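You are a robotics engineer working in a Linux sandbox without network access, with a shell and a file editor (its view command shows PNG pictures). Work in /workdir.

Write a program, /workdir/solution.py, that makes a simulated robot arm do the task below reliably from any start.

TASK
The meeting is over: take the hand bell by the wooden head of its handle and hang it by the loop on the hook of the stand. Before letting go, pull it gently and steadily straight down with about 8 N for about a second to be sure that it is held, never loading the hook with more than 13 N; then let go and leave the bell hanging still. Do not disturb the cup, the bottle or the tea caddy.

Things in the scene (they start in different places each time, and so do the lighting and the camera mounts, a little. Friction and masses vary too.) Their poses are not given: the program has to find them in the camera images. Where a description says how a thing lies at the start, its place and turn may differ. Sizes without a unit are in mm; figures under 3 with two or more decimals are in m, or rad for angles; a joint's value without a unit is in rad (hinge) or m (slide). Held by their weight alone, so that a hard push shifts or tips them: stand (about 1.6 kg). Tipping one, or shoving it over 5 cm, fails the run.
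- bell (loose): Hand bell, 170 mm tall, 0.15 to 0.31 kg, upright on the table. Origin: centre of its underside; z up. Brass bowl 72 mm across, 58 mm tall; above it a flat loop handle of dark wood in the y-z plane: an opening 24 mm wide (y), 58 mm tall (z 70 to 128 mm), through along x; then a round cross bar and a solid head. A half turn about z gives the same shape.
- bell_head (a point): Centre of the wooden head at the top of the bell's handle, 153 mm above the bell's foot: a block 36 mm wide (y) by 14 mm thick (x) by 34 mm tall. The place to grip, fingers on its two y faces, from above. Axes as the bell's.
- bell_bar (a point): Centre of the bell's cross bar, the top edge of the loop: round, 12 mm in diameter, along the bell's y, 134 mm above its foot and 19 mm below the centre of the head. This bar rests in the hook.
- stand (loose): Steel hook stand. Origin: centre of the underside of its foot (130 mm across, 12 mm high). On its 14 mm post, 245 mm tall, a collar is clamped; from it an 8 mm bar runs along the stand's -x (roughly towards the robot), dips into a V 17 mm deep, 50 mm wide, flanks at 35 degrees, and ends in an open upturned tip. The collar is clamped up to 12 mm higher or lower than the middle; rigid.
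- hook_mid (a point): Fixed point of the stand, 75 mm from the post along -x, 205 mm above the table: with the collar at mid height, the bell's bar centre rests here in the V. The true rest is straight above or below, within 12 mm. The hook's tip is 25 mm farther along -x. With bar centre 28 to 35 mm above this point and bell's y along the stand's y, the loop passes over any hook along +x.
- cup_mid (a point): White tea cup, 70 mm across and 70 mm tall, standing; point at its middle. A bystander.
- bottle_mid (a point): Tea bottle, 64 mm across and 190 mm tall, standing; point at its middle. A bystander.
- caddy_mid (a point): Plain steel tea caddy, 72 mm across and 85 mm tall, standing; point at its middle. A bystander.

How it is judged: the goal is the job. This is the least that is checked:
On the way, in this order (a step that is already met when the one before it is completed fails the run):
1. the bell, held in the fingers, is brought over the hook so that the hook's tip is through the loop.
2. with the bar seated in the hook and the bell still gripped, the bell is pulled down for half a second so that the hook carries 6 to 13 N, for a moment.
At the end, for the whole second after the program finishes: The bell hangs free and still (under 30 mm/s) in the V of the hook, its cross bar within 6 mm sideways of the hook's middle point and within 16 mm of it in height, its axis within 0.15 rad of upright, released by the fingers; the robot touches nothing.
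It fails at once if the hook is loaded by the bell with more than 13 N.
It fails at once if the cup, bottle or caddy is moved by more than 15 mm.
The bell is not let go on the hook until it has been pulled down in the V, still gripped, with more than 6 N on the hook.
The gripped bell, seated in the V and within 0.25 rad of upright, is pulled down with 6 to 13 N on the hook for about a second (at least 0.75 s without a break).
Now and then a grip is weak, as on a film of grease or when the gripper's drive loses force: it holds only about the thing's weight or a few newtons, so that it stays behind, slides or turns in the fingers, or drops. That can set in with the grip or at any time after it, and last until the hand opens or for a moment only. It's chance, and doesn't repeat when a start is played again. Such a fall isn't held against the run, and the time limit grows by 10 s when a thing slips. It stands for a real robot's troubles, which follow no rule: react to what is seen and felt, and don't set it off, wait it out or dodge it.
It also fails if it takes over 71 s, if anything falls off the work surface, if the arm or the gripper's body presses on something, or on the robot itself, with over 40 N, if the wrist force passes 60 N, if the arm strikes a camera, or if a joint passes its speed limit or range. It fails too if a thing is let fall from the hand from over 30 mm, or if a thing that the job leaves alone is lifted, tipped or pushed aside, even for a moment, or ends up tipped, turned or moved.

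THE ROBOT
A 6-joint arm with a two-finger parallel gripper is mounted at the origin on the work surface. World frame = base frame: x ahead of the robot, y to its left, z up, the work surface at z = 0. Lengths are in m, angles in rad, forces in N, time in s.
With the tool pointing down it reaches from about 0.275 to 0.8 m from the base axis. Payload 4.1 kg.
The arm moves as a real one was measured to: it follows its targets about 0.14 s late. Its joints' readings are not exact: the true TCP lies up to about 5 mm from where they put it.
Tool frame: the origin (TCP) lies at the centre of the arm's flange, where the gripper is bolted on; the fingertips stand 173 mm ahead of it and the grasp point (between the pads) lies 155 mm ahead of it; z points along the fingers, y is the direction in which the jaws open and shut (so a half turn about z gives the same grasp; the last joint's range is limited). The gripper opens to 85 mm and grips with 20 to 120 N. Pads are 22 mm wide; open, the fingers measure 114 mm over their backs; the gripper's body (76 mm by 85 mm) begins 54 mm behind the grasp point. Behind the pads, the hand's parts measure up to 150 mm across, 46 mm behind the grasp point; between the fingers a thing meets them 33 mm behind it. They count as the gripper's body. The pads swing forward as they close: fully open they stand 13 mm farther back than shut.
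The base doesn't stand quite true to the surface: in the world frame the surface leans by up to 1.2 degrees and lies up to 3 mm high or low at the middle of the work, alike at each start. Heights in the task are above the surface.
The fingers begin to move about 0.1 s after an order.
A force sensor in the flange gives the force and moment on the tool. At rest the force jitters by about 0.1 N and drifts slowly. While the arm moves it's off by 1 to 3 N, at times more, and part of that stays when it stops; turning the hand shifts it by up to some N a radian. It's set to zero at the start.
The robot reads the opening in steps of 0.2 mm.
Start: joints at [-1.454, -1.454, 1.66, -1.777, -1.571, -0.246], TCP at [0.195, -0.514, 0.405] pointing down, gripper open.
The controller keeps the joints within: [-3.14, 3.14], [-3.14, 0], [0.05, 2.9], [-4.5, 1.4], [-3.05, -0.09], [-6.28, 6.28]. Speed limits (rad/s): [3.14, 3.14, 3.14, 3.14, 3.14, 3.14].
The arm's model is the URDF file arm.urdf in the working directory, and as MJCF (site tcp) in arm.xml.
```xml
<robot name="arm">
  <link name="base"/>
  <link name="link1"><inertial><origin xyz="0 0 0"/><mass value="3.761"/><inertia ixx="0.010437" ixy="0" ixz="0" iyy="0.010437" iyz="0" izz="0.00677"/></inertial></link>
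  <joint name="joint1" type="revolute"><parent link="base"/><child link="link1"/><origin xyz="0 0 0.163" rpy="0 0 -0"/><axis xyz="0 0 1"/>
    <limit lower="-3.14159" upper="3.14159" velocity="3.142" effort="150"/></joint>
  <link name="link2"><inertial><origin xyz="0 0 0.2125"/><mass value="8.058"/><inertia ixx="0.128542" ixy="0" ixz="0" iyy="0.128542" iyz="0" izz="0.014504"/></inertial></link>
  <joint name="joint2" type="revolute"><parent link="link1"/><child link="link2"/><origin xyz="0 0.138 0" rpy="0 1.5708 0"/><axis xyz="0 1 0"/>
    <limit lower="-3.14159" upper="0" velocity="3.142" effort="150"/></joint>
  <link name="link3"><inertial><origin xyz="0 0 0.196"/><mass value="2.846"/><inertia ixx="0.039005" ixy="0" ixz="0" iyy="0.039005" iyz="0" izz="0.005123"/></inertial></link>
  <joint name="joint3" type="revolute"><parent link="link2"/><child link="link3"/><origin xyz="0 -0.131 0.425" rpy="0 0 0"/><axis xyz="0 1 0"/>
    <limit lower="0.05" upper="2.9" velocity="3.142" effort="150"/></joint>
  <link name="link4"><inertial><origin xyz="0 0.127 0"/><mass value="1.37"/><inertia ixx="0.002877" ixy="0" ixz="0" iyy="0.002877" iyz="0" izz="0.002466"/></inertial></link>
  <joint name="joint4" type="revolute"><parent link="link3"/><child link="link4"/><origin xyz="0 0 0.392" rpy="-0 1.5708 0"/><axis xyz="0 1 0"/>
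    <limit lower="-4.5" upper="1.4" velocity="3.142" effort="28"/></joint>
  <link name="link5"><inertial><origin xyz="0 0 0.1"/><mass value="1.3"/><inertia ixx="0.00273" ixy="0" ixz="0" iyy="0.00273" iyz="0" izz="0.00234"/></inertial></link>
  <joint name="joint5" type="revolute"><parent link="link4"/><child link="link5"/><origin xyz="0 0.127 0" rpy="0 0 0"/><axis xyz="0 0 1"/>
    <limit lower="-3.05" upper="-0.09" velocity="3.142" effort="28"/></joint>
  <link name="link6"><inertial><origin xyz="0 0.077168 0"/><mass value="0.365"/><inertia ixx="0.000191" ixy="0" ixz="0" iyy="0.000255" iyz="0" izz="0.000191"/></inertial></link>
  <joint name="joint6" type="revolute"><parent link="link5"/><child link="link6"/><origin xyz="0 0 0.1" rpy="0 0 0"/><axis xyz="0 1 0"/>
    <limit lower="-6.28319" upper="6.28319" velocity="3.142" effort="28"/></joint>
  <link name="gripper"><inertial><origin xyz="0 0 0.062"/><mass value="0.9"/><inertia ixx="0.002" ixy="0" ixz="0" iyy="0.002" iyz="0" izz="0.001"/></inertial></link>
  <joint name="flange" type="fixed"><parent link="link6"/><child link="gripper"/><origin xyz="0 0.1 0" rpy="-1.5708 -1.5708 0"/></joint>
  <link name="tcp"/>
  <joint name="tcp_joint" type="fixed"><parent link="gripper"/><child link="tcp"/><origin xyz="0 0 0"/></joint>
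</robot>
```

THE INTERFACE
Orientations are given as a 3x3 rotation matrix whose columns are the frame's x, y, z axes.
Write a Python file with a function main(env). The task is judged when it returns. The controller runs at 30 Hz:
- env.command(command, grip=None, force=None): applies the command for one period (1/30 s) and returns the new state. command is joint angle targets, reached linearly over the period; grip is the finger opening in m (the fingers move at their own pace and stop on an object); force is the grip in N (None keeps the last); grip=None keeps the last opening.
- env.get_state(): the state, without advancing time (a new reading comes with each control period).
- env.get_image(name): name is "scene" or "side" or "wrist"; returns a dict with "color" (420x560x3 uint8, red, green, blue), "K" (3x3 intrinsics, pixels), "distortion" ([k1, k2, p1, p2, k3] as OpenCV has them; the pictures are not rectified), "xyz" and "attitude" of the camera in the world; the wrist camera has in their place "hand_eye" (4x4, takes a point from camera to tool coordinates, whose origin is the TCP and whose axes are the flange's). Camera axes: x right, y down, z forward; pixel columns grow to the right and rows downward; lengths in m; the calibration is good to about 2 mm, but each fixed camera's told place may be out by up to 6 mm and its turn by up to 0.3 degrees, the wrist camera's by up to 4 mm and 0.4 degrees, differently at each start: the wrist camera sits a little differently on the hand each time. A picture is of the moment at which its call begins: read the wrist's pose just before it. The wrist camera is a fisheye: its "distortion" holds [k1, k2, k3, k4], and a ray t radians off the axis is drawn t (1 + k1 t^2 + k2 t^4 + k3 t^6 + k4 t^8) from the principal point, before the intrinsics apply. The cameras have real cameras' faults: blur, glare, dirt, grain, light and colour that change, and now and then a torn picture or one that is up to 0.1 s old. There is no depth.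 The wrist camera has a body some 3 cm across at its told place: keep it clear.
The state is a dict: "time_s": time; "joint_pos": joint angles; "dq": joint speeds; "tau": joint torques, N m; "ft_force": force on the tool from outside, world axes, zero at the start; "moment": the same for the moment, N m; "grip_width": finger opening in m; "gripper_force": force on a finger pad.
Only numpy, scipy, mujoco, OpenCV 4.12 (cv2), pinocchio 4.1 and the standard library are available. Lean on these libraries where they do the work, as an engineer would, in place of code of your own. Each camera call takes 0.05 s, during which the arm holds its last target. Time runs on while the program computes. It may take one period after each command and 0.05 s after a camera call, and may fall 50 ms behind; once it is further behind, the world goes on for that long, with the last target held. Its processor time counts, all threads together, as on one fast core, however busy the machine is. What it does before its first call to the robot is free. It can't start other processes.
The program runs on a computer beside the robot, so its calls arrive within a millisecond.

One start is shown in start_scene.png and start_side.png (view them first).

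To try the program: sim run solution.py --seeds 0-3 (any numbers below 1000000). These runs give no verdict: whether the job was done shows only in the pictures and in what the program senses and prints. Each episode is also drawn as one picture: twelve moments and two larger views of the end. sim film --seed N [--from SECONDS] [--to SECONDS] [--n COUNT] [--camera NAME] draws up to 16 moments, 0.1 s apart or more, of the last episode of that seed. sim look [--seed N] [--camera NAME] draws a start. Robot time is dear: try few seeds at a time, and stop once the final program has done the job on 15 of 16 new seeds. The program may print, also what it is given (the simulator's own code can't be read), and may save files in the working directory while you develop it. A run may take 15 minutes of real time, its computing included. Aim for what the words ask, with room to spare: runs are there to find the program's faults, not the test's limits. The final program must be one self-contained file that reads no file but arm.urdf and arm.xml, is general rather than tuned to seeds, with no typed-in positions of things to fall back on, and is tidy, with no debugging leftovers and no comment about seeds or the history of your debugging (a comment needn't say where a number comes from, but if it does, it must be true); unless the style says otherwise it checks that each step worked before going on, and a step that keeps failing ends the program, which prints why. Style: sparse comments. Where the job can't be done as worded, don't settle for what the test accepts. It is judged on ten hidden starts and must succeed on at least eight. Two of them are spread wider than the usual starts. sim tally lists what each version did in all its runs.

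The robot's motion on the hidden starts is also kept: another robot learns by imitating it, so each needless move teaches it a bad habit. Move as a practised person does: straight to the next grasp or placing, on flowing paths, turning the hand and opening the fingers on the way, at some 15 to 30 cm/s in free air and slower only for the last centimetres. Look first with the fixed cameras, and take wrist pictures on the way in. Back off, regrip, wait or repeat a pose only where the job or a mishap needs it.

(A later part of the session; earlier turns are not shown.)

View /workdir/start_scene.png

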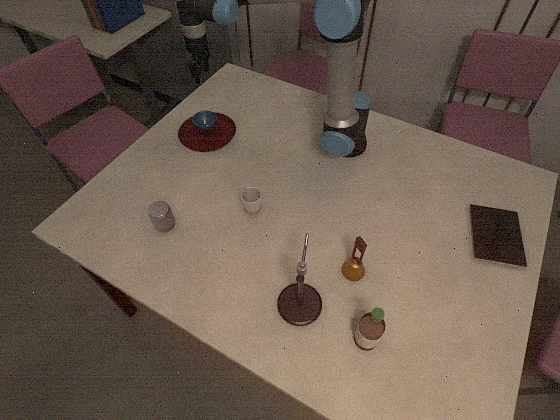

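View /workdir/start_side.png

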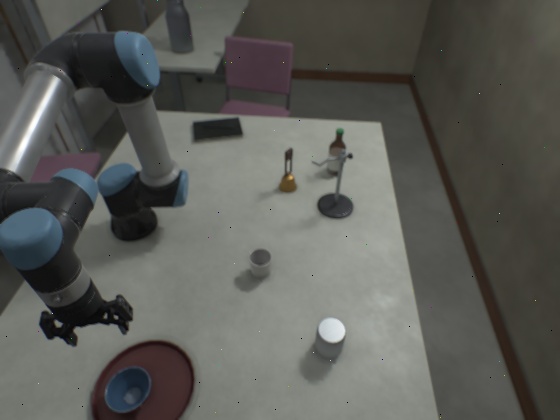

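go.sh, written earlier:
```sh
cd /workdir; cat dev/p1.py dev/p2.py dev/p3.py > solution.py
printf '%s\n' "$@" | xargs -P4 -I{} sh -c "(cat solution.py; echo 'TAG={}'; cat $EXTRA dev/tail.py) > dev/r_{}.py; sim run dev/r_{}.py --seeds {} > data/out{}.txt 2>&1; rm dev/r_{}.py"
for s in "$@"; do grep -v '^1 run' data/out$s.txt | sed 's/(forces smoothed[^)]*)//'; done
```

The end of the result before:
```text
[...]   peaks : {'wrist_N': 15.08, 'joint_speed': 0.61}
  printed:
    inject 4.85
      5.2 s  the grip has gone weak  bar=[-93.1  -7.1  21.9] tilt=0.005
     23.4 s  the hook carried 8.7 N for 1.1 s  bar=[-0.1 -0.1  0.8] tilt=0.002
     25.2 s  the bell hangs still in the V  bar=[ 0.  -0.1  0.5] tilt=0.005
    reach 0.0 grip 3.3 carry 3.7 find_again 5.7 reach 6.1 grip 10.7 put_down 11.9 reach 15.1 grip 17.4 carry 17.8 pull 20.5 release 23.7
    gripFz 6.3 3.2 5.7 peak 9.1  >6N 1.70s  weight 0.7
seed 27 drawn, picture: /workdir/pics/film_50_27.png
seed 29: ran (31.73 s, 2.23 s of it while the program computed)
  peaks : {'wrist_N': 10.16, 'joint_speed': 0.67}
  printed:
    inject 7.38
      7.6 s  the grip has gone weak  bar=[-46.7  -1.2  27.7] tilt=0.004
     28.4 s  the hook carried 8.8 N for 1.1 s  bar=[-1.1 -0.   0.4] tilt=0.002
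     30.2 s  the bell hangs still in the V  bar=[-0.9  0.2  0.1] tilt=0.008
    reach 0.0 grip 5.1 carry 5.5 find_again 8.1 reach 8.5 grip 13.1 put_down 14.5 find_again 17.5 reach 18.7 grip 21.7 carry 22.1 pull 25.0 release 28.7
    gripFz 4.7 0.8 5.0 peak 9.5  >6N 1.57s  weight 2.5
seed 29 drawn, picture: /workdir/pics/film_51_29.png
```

```bash
cd /workdir; python dev/show.py 24 7.3 9 ; python dev/show.py 27 20.3 24.2 5; sim film --seed 21 --from 8.5 --to 11.3 --n 8 --camera side
```

View /workdir/pics/film_46_21.png

View /workdir/pics/film_51_29.png

```text
7.33 [586.0 -90.9] 245.99 246.10 [ 1.3 -3.3 -3.7] [ 0.0 -1.0  0.6] 35.9 70
7.37 [587.9 -90.9] 245.73 245.97 [ 0.5 -3.1 -2.9] [0.1 0.0 0.4] 35.9 70
7.40 [589.7 -90.9] 245.36 245.84 [ 0.3 -3.5 -3.0] [0.1 0.2 0.5] 35.9 70
7.43 [591.5 -90.9] 244.91 245.72 [ 0.3 -2.1 -2.3] [-0.0 -0.2  0.5] 35.9 70
7.47 [593.3 -90.9] 244.39 245.57 [ 0.1 -3.5 -2.7] [-0.0 -0.0  0.6] 35.9 70
7.50 [595.0 -90.8] 243.79 245.26 [ 0.2 -3.3 -2.8] [-0.0  0.0  0.6] 35.9 70
7.53 [596.7 -90.8] 243.01 244.89 [ 1.2 -3.4  0.3] [0.0 0.1 0.5] 39.3 0
7.57 [598.2 -90.8] 242.07 244.58 [ 0.3 -4.4  1.0] [-0.1 -0.2  0.6] 40.8 0
7.60 [599.4 -90.8] 241.12 244.15 [ 0.1 -3.5  0.7] [-0.0 -0.1  0.5] 41.1 0
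7.63 [600.4 -90.8] 240.37 243.50 [ 0.5 -2.5  0.8] [-0.0 -0.2  0.4] 41.1 0
7.67 [601.1 -90.7] 239.80 242.72 [ 1.1 -3.4  0.6] [-0.1 -0.2  0.6] 41.1 0
7.70 [601.6 -90.7] 239.42 241.96 [ 0.7 -3.7  0.6] [-0.1 -0.2  0.6] 41.1 0
7.73 [601.8 -90.7] 239.23 241.31 [ 0.3 -3.2 -0.6] [-0.1 -0.2  0.6] 37.3 0
7.77 [601.8 -90.7] 239.23 240.71 [-3.4 -2.8 11.2] [-0.2  6.0  0.4] 34.1 70
7.80 [601.8 -90.7] 239.23 240.70 [-5.1 -2.4 12.3] [-0.1  9.1  0.4] 34.1 68
7.83 [601.8 -90.7] 239.23 240.64 [-6.4 -2.6 13.4] [-0.1 10.6  0.5] 34.1 68
7.87 [601.8 -90.7] 239.23 240.54 [-5.4 -3.1 13.9] [-0.1  9.0  0.5] 34.1 69
7.90 [601.8 -90.7] 239.23 240.51 [-4.2 -3.1 13.3] [-0.2  7.7  0.5] 34.1 69
8.03 [601.8 -90.7] 239.24 240.48 [-5.2 -3.5 14.3] [-0.1  9.6  0.5] 34.1 69
8.07 [601.8 -90.7] 239.29 240.50 [-5.5 -3.1 14.2] [-0.1  9.7  0.5] 34.1 69
8.10 [601.9 -90.7] 239.42 240.50 [-5.4 -3.2 13.9] [-0.1  9.7  0.4] 34.1 69
8.13 [601.9 -90.7] 239.69 240.49 [-5.7 -3.1 13.8] [-0.2  9.6  0.5] 34.1 69
8.17 [602.0 -90.7] 240.10 240.54 [-5.5 -2.9 12.8] [-0.2  9.4  0.5] 34.1 69
8.20 [602.2 -90.7] 240.61 240.56 [-4.3 -3.2 11.3] [-0.5  8.7  0.5] 34.1 69
8.23 [602.3 -90.7] 241.18 240.76 [-3.9 -3.7  9.7] [-0.9  7.8  0.5] 34.1 69
8.27 [602.4 -90.6] 241.76 240.89 [-3.7 -4.4  7.5] [-1.3  6.7  0.5] 34.1 69
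8.30 [602.6 -90.6] 242.34 241.09 [-3.3 -4.3  4.9] [-1.9  5.4  0.5] 34.1 69
8.33 [602.7 -90.6] 242.92 241.34 [-2.1 -4.1  1.9] [-1.8  4.3  0.4] 34.1 69
8.37 [602.8 -90.6] 243.49 241.60 [-1.3 -3.5 -1.0] [-1.0  3.0  0.4] 34.1 70
8.40 [603.0 -90.5] 244.03 241.92 [-0.2 -2.9 -2.4] [0.0 1.3 0.5] 34.1 70
8.43 [603.1 -90.5] 244.50 242.27 [ 0.8 -2.8 -2.7] [ 0.0 -0.3  0.5] 34.1 70
8.47 [603.1 -90.5] 244.83 242.73 [ 1.0 -2.4 -2.8] [-0.0 -0.6  0.5] 34.1 70
8.50 [603.2 -90.5] 245.01 243.26 [ 0.8 -2.5 -3.3] [-0.0 -0.5  0.5] 34.1 70
8.53 [603.2 -90.5] 245.08 243.61 [ 0.5 -3.2 -3.0] [ 0.0 -0.3  0.5] 34.1 70
8.57 [603.2 -90.5] 245.10 243.99 [ 0.6 -3.1 -3.3] [-0.0 -0.5  0.5] 34.1 70
8.60 [603.2 -90.5] 245.10 244.27 [ 1.1 -3.3 -3.2] [-0.1 -0.6  0.6] 34.1 70
8.63 [603.2 -90.5] 244.99 244.49 [ 1.2 -3.0 -3.2] [-0.1 -0.6  0.6] 34.1 70
8.67 [603.2 -90.5] 244.87 244.58 [ 1.2 -3.4 -2.9] [-0.0 -0.6  0.6] 34.1 70
8.70 [603.2 -90.5] 244.75 244.63 [ 1.2 -3.3 -2.9] [-0.0 -0.6  0.6] 34.1 70
8.73 [603.2 -90.5] 244.64 244.64 [ 1.4 -3.5 -3.0] [-0.0 -0.6  0.6] 34.1 70
8.77 [603.2 -90.5] 244.52 244.61 [ 1.7 -3.5 -2.9] [-0.0 -0.6  0.6] 34.1 70
8.80 [603.2 -90.5] 244.40 244.53 [ 1.7 -3.5 -2.9] [-0.1 -0.6  0.6] 34.1 70
8.83 [603.2 -90.5] 244.29 244.44 [ 1.7 -3.7 -3.0] [-0.1 -0.6  0.6] 34.1 70
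8.87 [603.2 -90.5] 244.17 244.35 [ 1.7 -3.8 -2.7] [-0.0 -0.6  0.6] 34.1 70
8.90 [603.2 -90.5] 244.05 244.23 [ 1.5 -3.6 -3.0] [-0.0 -0.6  0.6] 34.1 70
8.93 [603.2 -90.5] 243.94 244.13 [ 1.5 -3.8 -2.8] [-0.1 -0.5  0.6] 34.1 70
8.97 [603.2 -90.5] 243.82 244.02 [ 1.3 -3.3 -2.6] [-0.0 -0.5  0.6] 34.1 70
20.31 [ 510.4 -123.3] 240.18 246.75 [-0.7  4.6 -1.4] [0.9 0.3 0.1] 35.1 70
20.48 [ 510.7 -123.3] 236.07 239.05 [-1.2  5.0 -1.5] [1.0 0.3 0.1] 35.1 70
20.64 [ 510.7 -123.3] 235.63 236.14 [-1.7  4.5 -0.9] [1.0 0.4 0.2] 35.1 70
20.81 [ 510.7 -123.3] 235.05 235.41 [-1.6  4.5 -0.7] [1.0 0.4 0.1] 35.1 70
20.98 [ 510.7 -123.3] 234.47 234.80 [-2.0  4.6 -0.6] [0.9 0.4 0.1] 35.1 70
21.14 [ 510.7 -123.3] 233.88 234.20 [-1.8  4.5 -1.0] [0.9 0.5 0.2] 35.1 70
21.31 [ 510.7 -123.3] 233.30 233.64 [-1.9  4.4 -0.7] [0.9 0.4 0.1] 35.1 70
21.48 [ 510.7 -123.3] 232.72 233.06 [-2.0  4.5 -0.9] [0.9 0.4 0.1] 35.1 70
21.64 [ 510.7 -123.3] 232.13 232.50 [-1.3  4.9  0.7] [1.1 0.3 0.1] 35.1 70
21.81 [ 510.7 -123.3] 231.57 232.16 [-2.4  5.4  3.4] [1.7 1.6 0.2] 35.1 71
21.98 [ 510.5 -123.3] 231.37 231.96 [-3.1  5.4  5.8] [1.8 2.4 0.2] 35.1 71
22.14 [ 510.4 -123.2] 231.34 231.92 [-2.1  5.1  6.1] [1.4 0.9 0.2] 35.1 71
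22.31 [ 510.3 -123.2] 231.17 231.86 [-1.5  5.0  6.5] [1.3 0.1 0.1] 35.1 71
22.48 [ 510.3 -123.2] 231.06 231.79 [-1.5  4.8  7.6] [1.5 0.6 0.2] 35.1 71
22.64 [ 510.3 -123.2] 231.03 231.73 [-2.0  4.8  7.9] [1.6 0.7 0.2] 35.1 71
22.81 [ 510.3 -123.2] 231.01 231.73 [-1.6  5.1  8.3] [1.6 0.3 0.1] 35.1 71
22.98 [ 510.3 -123.2] 230.99 231.72 [-2.1  5.2  8.0] [1.6 0.3 0.2] 35.1 71
23.14 [ 510.3 -123.2] 230.97 231.69 [-1.7  4.9  8.2] [1.6 0.4 0.2] 35.1 71
23.31 [ 510.2 -123.2] 230.97 231.69 [-1.3  5.1  8.4] [1.6 0.3 0.1] 35.1 71
23.52 [ 510.2 -123.2] 231.17 231.66 [-1.2  4.9  8.0] [1.6 0.1 0.1] 35.1 71
23.69 [ 510.3 -123.2] 231.62 231.87 [-0.6  4.7  5.3] [ 1.2 -1.3  0.1] 35.1 71
23.86 [ 510.3 -123.2] 231.62 231.68 [-1.4  5.4 -0.4] [1.1 0.4 0.2] 43.6 0
24.02 [ 510.3 -123.2] 232.69 231.68 [-1.5  4.6 -0.3] [1.0 0.3 0.2] 64.0 0
24.19 [ 510.2 -123.2] 246.38 235.28 [-1.6  5.2 -0.5] [1.0 0.3 0.1] 64.0 0
picture: /workdir/pics/part_0_21.png
```

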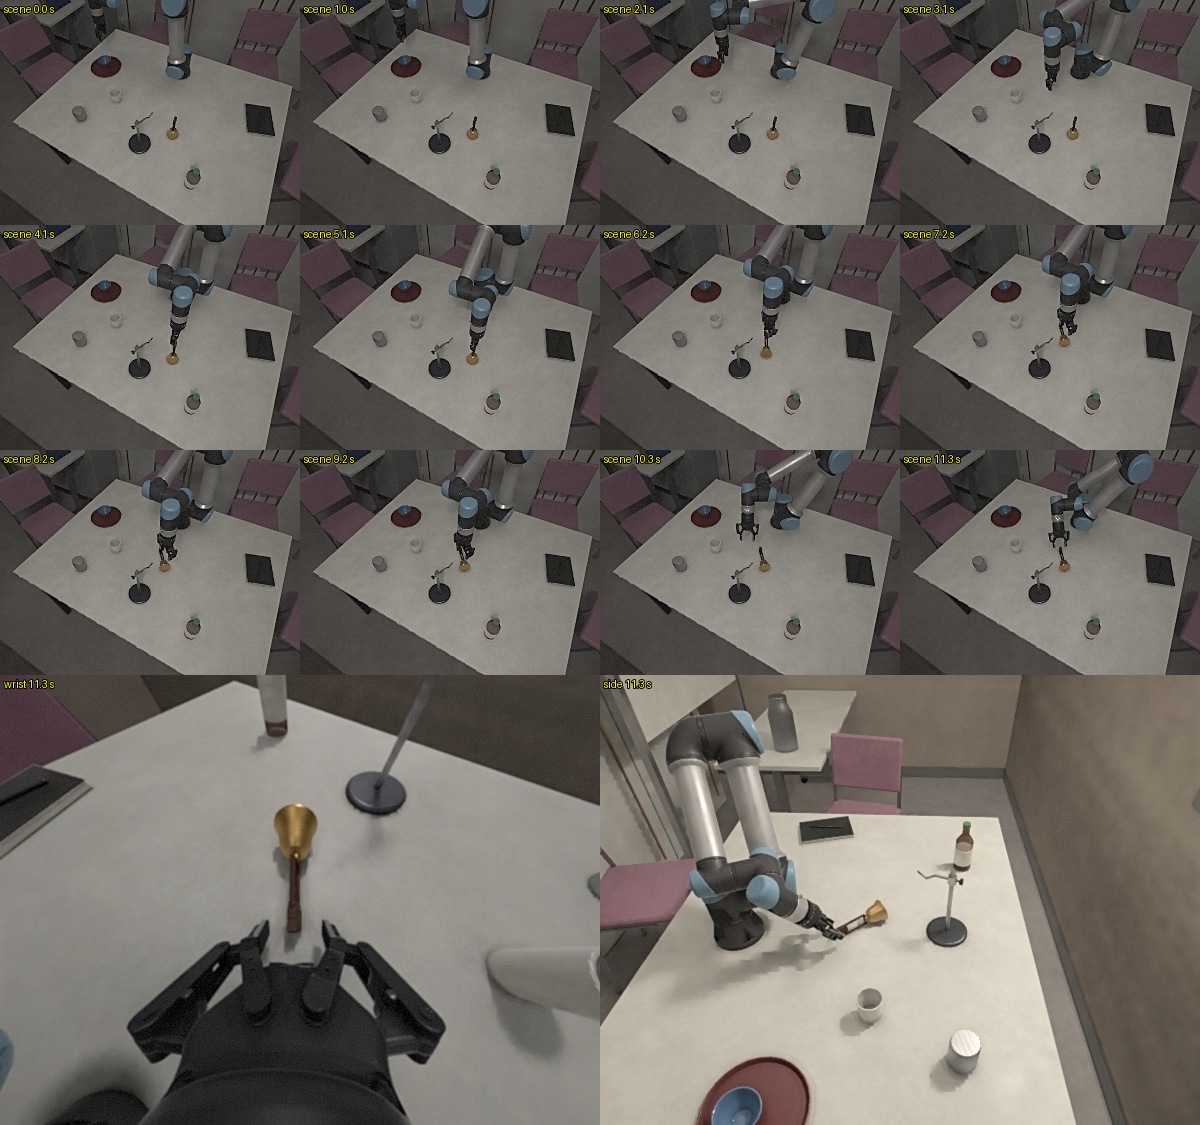

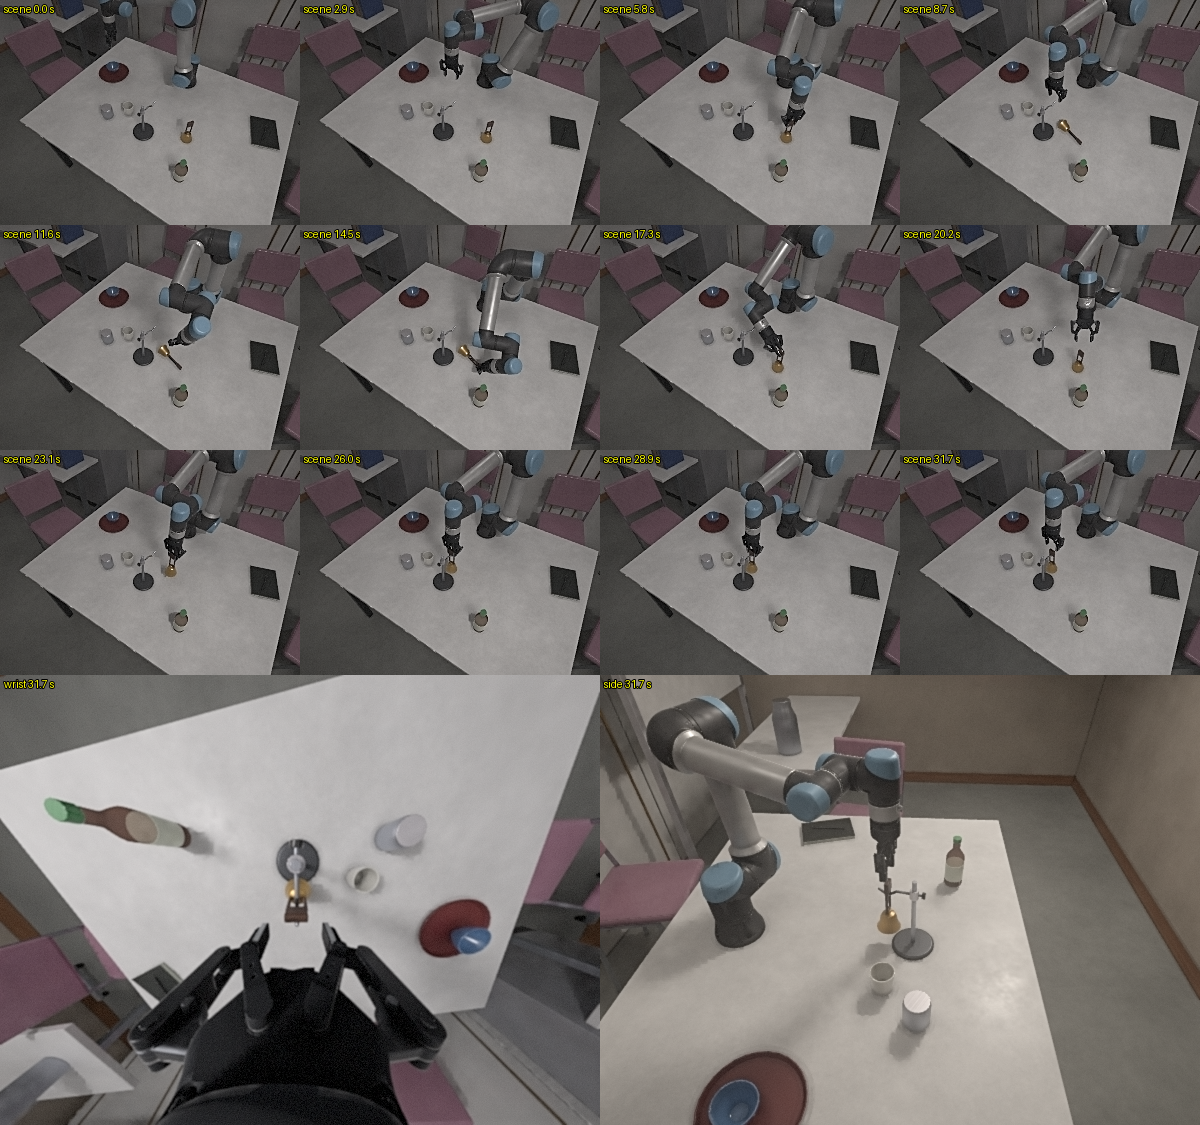

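```bash
cd /workdir; PYTHONPATH=dev python - <<'E'
from ed import ed
ed('dev/p2.py','''    def brake(self):
        if len(self.queue):
            self.queue = self.target + np.cumsum(np.linspace(0.85, 0, 6))[:, None] * (self.queue[0] - self.target)
''','''    def brake(self, recoil=False):
        """Come to rest; a recoil also takes back the descent that the lagging arm has yet to make."""
        pace = self.queue[0] - self.target if len(self.queue) else 0
        self.queue = self.target + np.cumsum(np.linspace(0.85, 0, 6))[:, None] * pace
        if recoil:
            R, p = self.flange()
            self.queue[:, 2] = max(self.target[2], p[2] + REACH * R[2, 2]) + np.linspace(0.002, 0.005, 6)
''')
ed('dev/p3.py','''    def take_stock(self):
        self.arm.brake()''','''    def take_stock(self):
        self.arm.brake(recoil=self.scene.held and self.threaded())''',
'''        def cost(choice):
            pose = self.grasp_pose(*choice)
            tight = max(crowding(pose[None], spheres(OPEN), self.obstacles())[0] - 0.7, 0)
            return 20 * tight + 20 * max(abs(pose[4]) - 1.1, 0) + abs(choice[1]) + abs(pose[4]) + 0.2 * abs(pose[3] - handy)

        return min(((handy + side * np.pi / 2, slant) for side in (-1, 1) for slant in np.arange(-3, 4) * 0.35), key=cost)
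''','''        choices = np.array([(handy + side * np.pi / 2, step * 0.37) for side in (-1, 1) for step in range(-4, 5)])
        poses = np.array([self.grasp_pose(*choice) for choice in choices])
        tight = crowding(poses, spheres(OPEN), self.obstacles()) + 10 * (abs(poses[:, 4]) > 1.15)
        effort = 1.2 * abs(choices[:, 1]) + abs(poses[:, 4]) + 0.2 * abs(poses[:, 3] - handy)
        best = np.argmin(20 * np.maximum(tight - 0.7, 0) + effort)
        if tight[best] > 1.5:
            raise Failure("there is no room for the hand at the bell's head")
        return choices[best]
''',"back, away = shift(-attitude(goal)[:, 2]),","back, away = shift(UP if self.lying() else -attitude(goal)[:, 2]),",
'''            raise Mishap("the grip has gone weak")
''','''            raise Mishap("the grip has gone weak")
        lifts = [state["ft_force"][2] for state in self.arm.history]
        if lifts[-1] > np.median(lifts) + 4.5 and self.threaded():
            raise Mishap("the bell met the hook early")
''')
ed('dev/p1.py',"        result.dbg = len(J), step @ information @ step\n","")
E
cat dev/p1.py dev/p2.py dev/p3.py > solution.py
cat > dev/plan.py <<'E'
import os; os.environ['OPENBLAS_NUM_THREADS']='1'
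import sys,pickle; sys.path[:0]=['.']
from solution import *
np.set_printoptions(precision=3,suppress=True,linewidth=200)
class Env:
    def __init__(s): s.q=np.array([-1.454,-1.454,1.66,-1.777,-1.571,-.246]);s.Q=[]
    def get_state(s): return dict(joint_pos=s.q,time_s=0,grip_width=.036,gripper_force=70)
    def command(s,q,*a): s.q=q;s.Q.append(q);return s.get_state()
def travel(self,*a):
    self.path=self.arm.queue.copy();self.arm.finish();return []
Job.travel=travel
rng=np.random.default_rng(1);n=0;tiles=[];sl=0;bad=0
while n<300:
    st=np.r_[rng.uniform([.48,-.2],[.75,.2]),0];sy=rng.uniform(-.55,.55);b=np.r_[rng.uniform([.33,-.4],[.64,.4]),.153];by=rng.uniform(0,3.14)
    bo=rng.uniform([.56,.27],[.76,.43]);ca=rng.uniform([.56,-.43],[.74,-.27]);cu=rng.uniform([.38,.1],[.54,.3])*[1,-np.sign(b[1])]
    tip=st+turn(sy*UP)@[-.1,0,0];d=lambda a,c:np.linalg.norm(a[:2]-c[:2])
    if min(d(b,st)-.12,d(b,bo)-.1,d(b,ca)-.1,d(b,cu)-.1,d(st,bo)-.13,d(st,ca)-.13,d(st,cu)-.13,d(b,tip)-.03,d(cu,tip)-.05)<0: continue
    n+=1;e=Env();j=Job(e);j.scene=Scene([]).place('stand',turn(sy*UP),st,[1]*6).place('bell',turn(by*UP),b,[1]*6)
    j.bystanders=[[*bo,.034,-1,.15],[*bo,.02,-1,.19],[*ca,.042,-1,.085],[*cu,.042,-1,.085]]
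    try:
        j.reach();P=j.path;j.grip();s=j.arm.target[4];sl+=abs(s)>.1;ob=j.obstacles()[:-1];ob[3,4]=.07;ob[2:4,2]=.036;c0=crowding(P,spheres(OPEN),ob).max();k=0
        while j.regrip and k<3:
            k+=1;j.scene.update=lambda *a:True;j.arm.look=lambda *a:None
            for h in j.arm.history:h['ft_force']=np.zeros(3)
            g=e.get_state;e.get_state=lambda g=g:dict(g(),ft_force=np.zeros(3));sp=spheres(.036,j.scene.poses['bell'])
            j.put_down();c0=max(c0,crowding(j.path,sp,ob).max());j.scene.poses['bell'][1][2]=.153;j.reach();c0=max(c0,crowding(j.path,spheres(OPEN),ob).max());j.grip()
        j.carry();C=j.path
    except Failure as f: print(n,f,d(b,tip));continue
    rel=(C[:,:3]-j.scene.rest())@turn(sy*UP);lane=(rel[:,0]>-.065)&(abs(rel[:,1])<.006)&(rel[:,2]>.02)&(abs(C[:,3]-sy)<.2)
    c1=crowding(C[~lane],spheres(.036,j.scene.poses['bell']),ob).max();Q=np.array(e.Q);sp=abs(np.diff(Q,axis=0)).max()*30
    if max(c0,c1)>.8 or sp>2.7 or Q[:,2].max()>2.6 or k>1: bad+=1;print(n,'gap %.0f %.0f'%((1-c0)*30,(1-c1)*30),'slant %.2f k %d tip %.3f qd %.1f elbow %.2f'%(s,k,d(b,tip),sp,Q[:,2].max()),(b-st)@turn(sy*UP),'bottle %.2f'%d(b,bo))
    if len(tiles)<24:
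        im=np.full((300,300,3),255,np.uint8);f=lambda p:(int(150-p[1]*280),int(280-p[0]*280))
        for o in ob: cv2.circle(im,f(o),int(o[2]*280),(90,90,90),1)
        for p in P[::2]:cv2.circle(im,f(p),1,(255,0,0),-1)
        for p in C[::2]:cv2.circle(im,f(p),1,(0,0,255),-1)
        cv2.putText(im,'z %.2f %.2f  t %.1f %.1f'%(P[:,2].max(),C[:,2].max(),len(P)/30,len(C)/30),(5,290),0,.45,(0,0,0));tiles.append(im)
print('slanted',sl,'bad',bad);cv2.imwrite('pics/w.png',np.vstack([np.hstack(tiles[i:i+6]) for i in range(0,24,6)]))
E
python dev/plan.py
```

View /workdir/pics/w.png

```text
155 gap 4 18 slant -1.11 k 1 tip 0.056 qd 1.5 elbow 2.75 [-0.107 -0.055  0.153] bottle 0.45
slanted 7 bad 1
```

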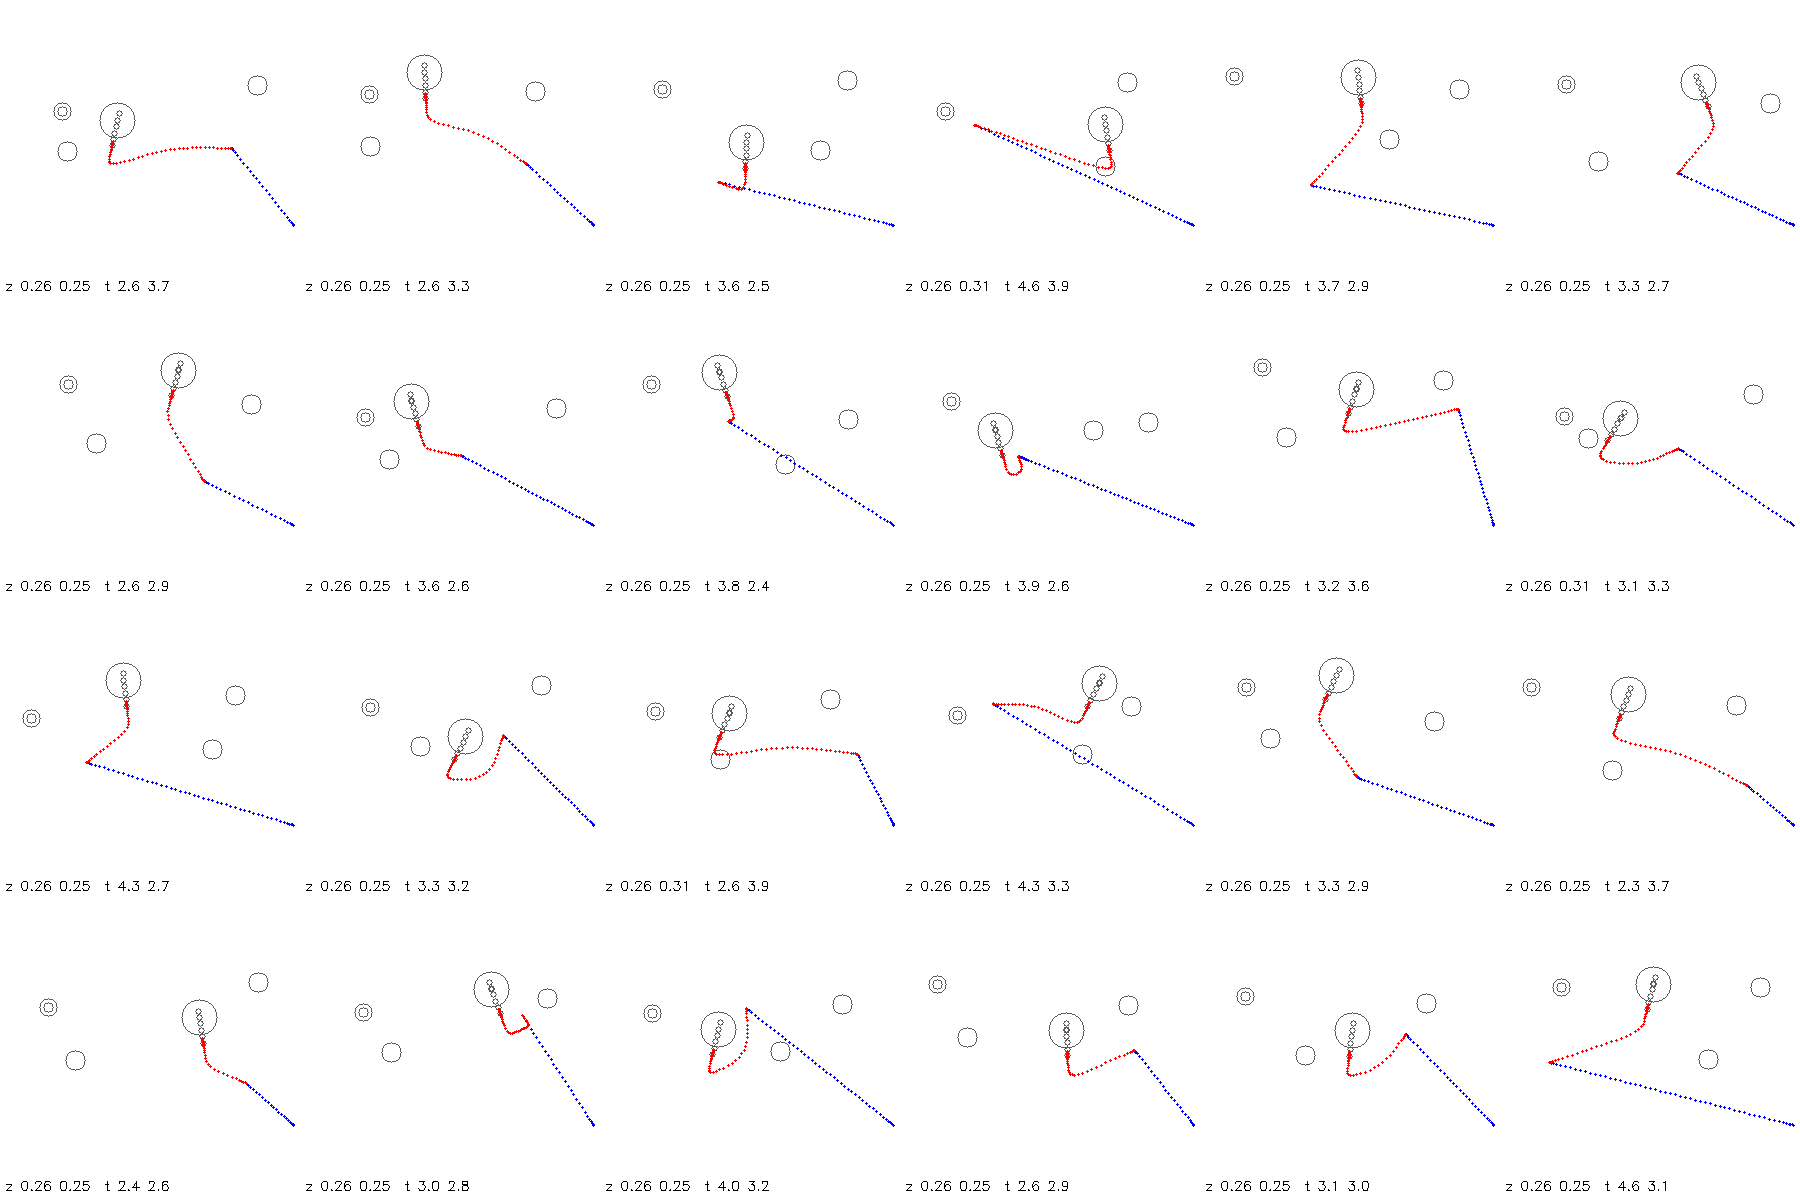

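```bash
cd /workdir; cat >> dev/inj.py <<'E'
if TAG==30:
    _r0=Job.release;_k=[0]
    def _r(self):
        _r0(self);_k[0]+=1
        if _k[0]==1: raise Mishap('injected')
    Job.release=_r
if TAG==31:
    _k=[0]
    def _s2(self):
        if _k[0]==0 and PHASE=='pull':_k[0]=1
        if _k[0]==1 and self.opening>.05:_k[0]=2
        o=self.opening
        if _k[0]==1:self.opening=.0362
        _st0(self);self.opening=o
    Arm.step=_s2
E
EXTRA=dev/inj.py bash dev/go.sh 21 24 30 31; python dev/show.py 24 7.4 8.3 2
```

```text
seed 21: ran (28.17 s, 2.2 s of it while the program computed)
  peaks : {'wrist_N': 13.32, 'joint_speed': 0.58}
  printed:
    inject 6.02
      6.2 s  the grip has gone weak  bar=[-104.3   51.3    3.5] tilt=0.005
     24.9 s  the hook carried 8.5 N for 1.1 s  bar=[-0.7  0.1  0.8] tilt=0.002
     26.7 s  the bell hangs still in the V  bar=[-0.5  0.2  0.4] tilt=0.009
    reach 0.0 grip 4.8 carry 5.2 find_again 6.7 reach 7.1 grip 11.3 put_down 12.7 reach 15.9 grip 18.8 carry 19.1 pull 21.9 release 25.2
    gripFz 4.8 2.2 7.1 peak 9.2  >6N 1.43s  weight 2.4
seed 21 drawn, picture: /workdir/pics/film_54_21.png
seed 24: ran (15.42 s, 0.4 s of it while the program computed)
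  peaks : {'wrist_N': 5.6, 'joint_speed': 0.22}
  printed:
    inject 7.40
      7.6 s  the grip has gone weak  bar=[-14.8   0.   26.1] tilt=0.001
     12.1 s  the hook carried 8.8 N for 1.1 s  bar=[-2.  -0.   1.1] tilt=0.002
     13.9 s  the bell hangs still in the V  bar=[-2.   0.2 -0.6] tilt=0.001
    reach 0.0 grip 4.8 carry 5.1 centre 7.9 pull 8.6 release 12.4
    gripFz 3.8 peak 9.3  >6N 1.63s  weight 3.2
seed 24 drawn, picture: /workdir/pics/film_53_24.png
seed 30: ran (24.39 s, 0.41 s of it while the program computed)
  peaks : {'wrist_N': 8.17, 'joint_speed': 0.5}
  printed:
     12.7 s  the hook carried 8.7 N for 1.1 s  bar=[-1.2 -0.1  1.1] tilt=0.002
     14.5 s  injected  bar=[-0.9  0.1  0.7] tilt=0.008
     21.1 s  the hook carried 8.8 N for 1.1 s  bar=[-1.1 -0.1  1.1] tilt=0.003
     22.9 s  the bell hangs still in the V  bar=[-0.9  0.1  0.6] tilt=0.010
    reach 0.0 grip 5.3 carry 5.7 pull 9.5 release 13.0 find_again 15.1 reach 15.5 grip 16.6 centre 17.4 pull 17.9 release 21.4
    gripFz 3.9 3.2 peak 9.2  >6N 1.47s  weight 2.2
seed 30 drawn, picture: /workdir/pics/film_55_30.png
seed 31: ran (13.22 s, 0.43 s of it while the program computed)
  peaks : {'wrist_N': 6.9, 'joint_speed': 0.3}
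  printed:
      9.9 s  the hook carried 8.5 N for 1.1 s  bar=[-0.4 -0.1  2.6] tilt=0.008
     11.7 s  the bell hangs still in the V  bar=[-0.3 -0.2  2.2] tilt=0.012
    reach 0.0 grip 3.4 carry 3.8 pull 7.1 release 10.2
    gripFz 4.7 peak 9.1  >6N 1.80s  weight 2.5
seed 31 drawn, picture: /workdir/pics/film_52_31.png
7.47 [593.3 -90.9] 244.39 245.57 [ 0.1 -3.5 -2.7] [-0.0 -0.0  0.6] 35.9 70
7.53 [596.7 -90.8] 243.01 244.89 [ 1.2 -3.4  0.3] [0.0 0.1 0.5] 39.3 0
7.60 [599.4 -90.8] 246.58 244.15 [ 0.1 -3.5  0.6] [-0.0 -0.1  0.5] 41.1 0
7.67 [601.1 -90.7] 247.78 244.25 [ 1.1 -3.4 -0.1] [-0.1 -0.1  0.6] 41.1 0
7.73 [601.8 -90.7] 248.98 246.01 [ 0.3 -3.2 -0.8] [-0.1 -0.3  0.6] 37.3 0
7.80 [601.8 -90.7] 249.58 247.47 [ 0.0 -2.5 -2.7] [-0.2  0.9  0.5] 33.6 70
7.87 [601.8 -90.7] 249.58 248.40 [ 0.2 -3.2 -2.5] [-0.0  0.2  0.5] 33.6 70
8.03 [601.8 -90.7] 249.58 249.19 [ 0.9 -3.6 -2.9] [-0.1  0.3  0.5] 33.6 70
8.10 [601.9 -90.7] 249.60 249.27 [ 0.9 -3.2 -3.2] [-0.0 -0.1  0.5] 33.6 70
8.17 [602.1 -90.7] 249.69 249.30 [ 0.5 -2.9 -3.3] [-0.1 -0.0  0.5] 33.6 70
8.23 [602.4 -90.6] 249.84 249.40 [ 1.0 -3.2 -3.2] [-0.0  0.1  0.5] 33.6 70
```

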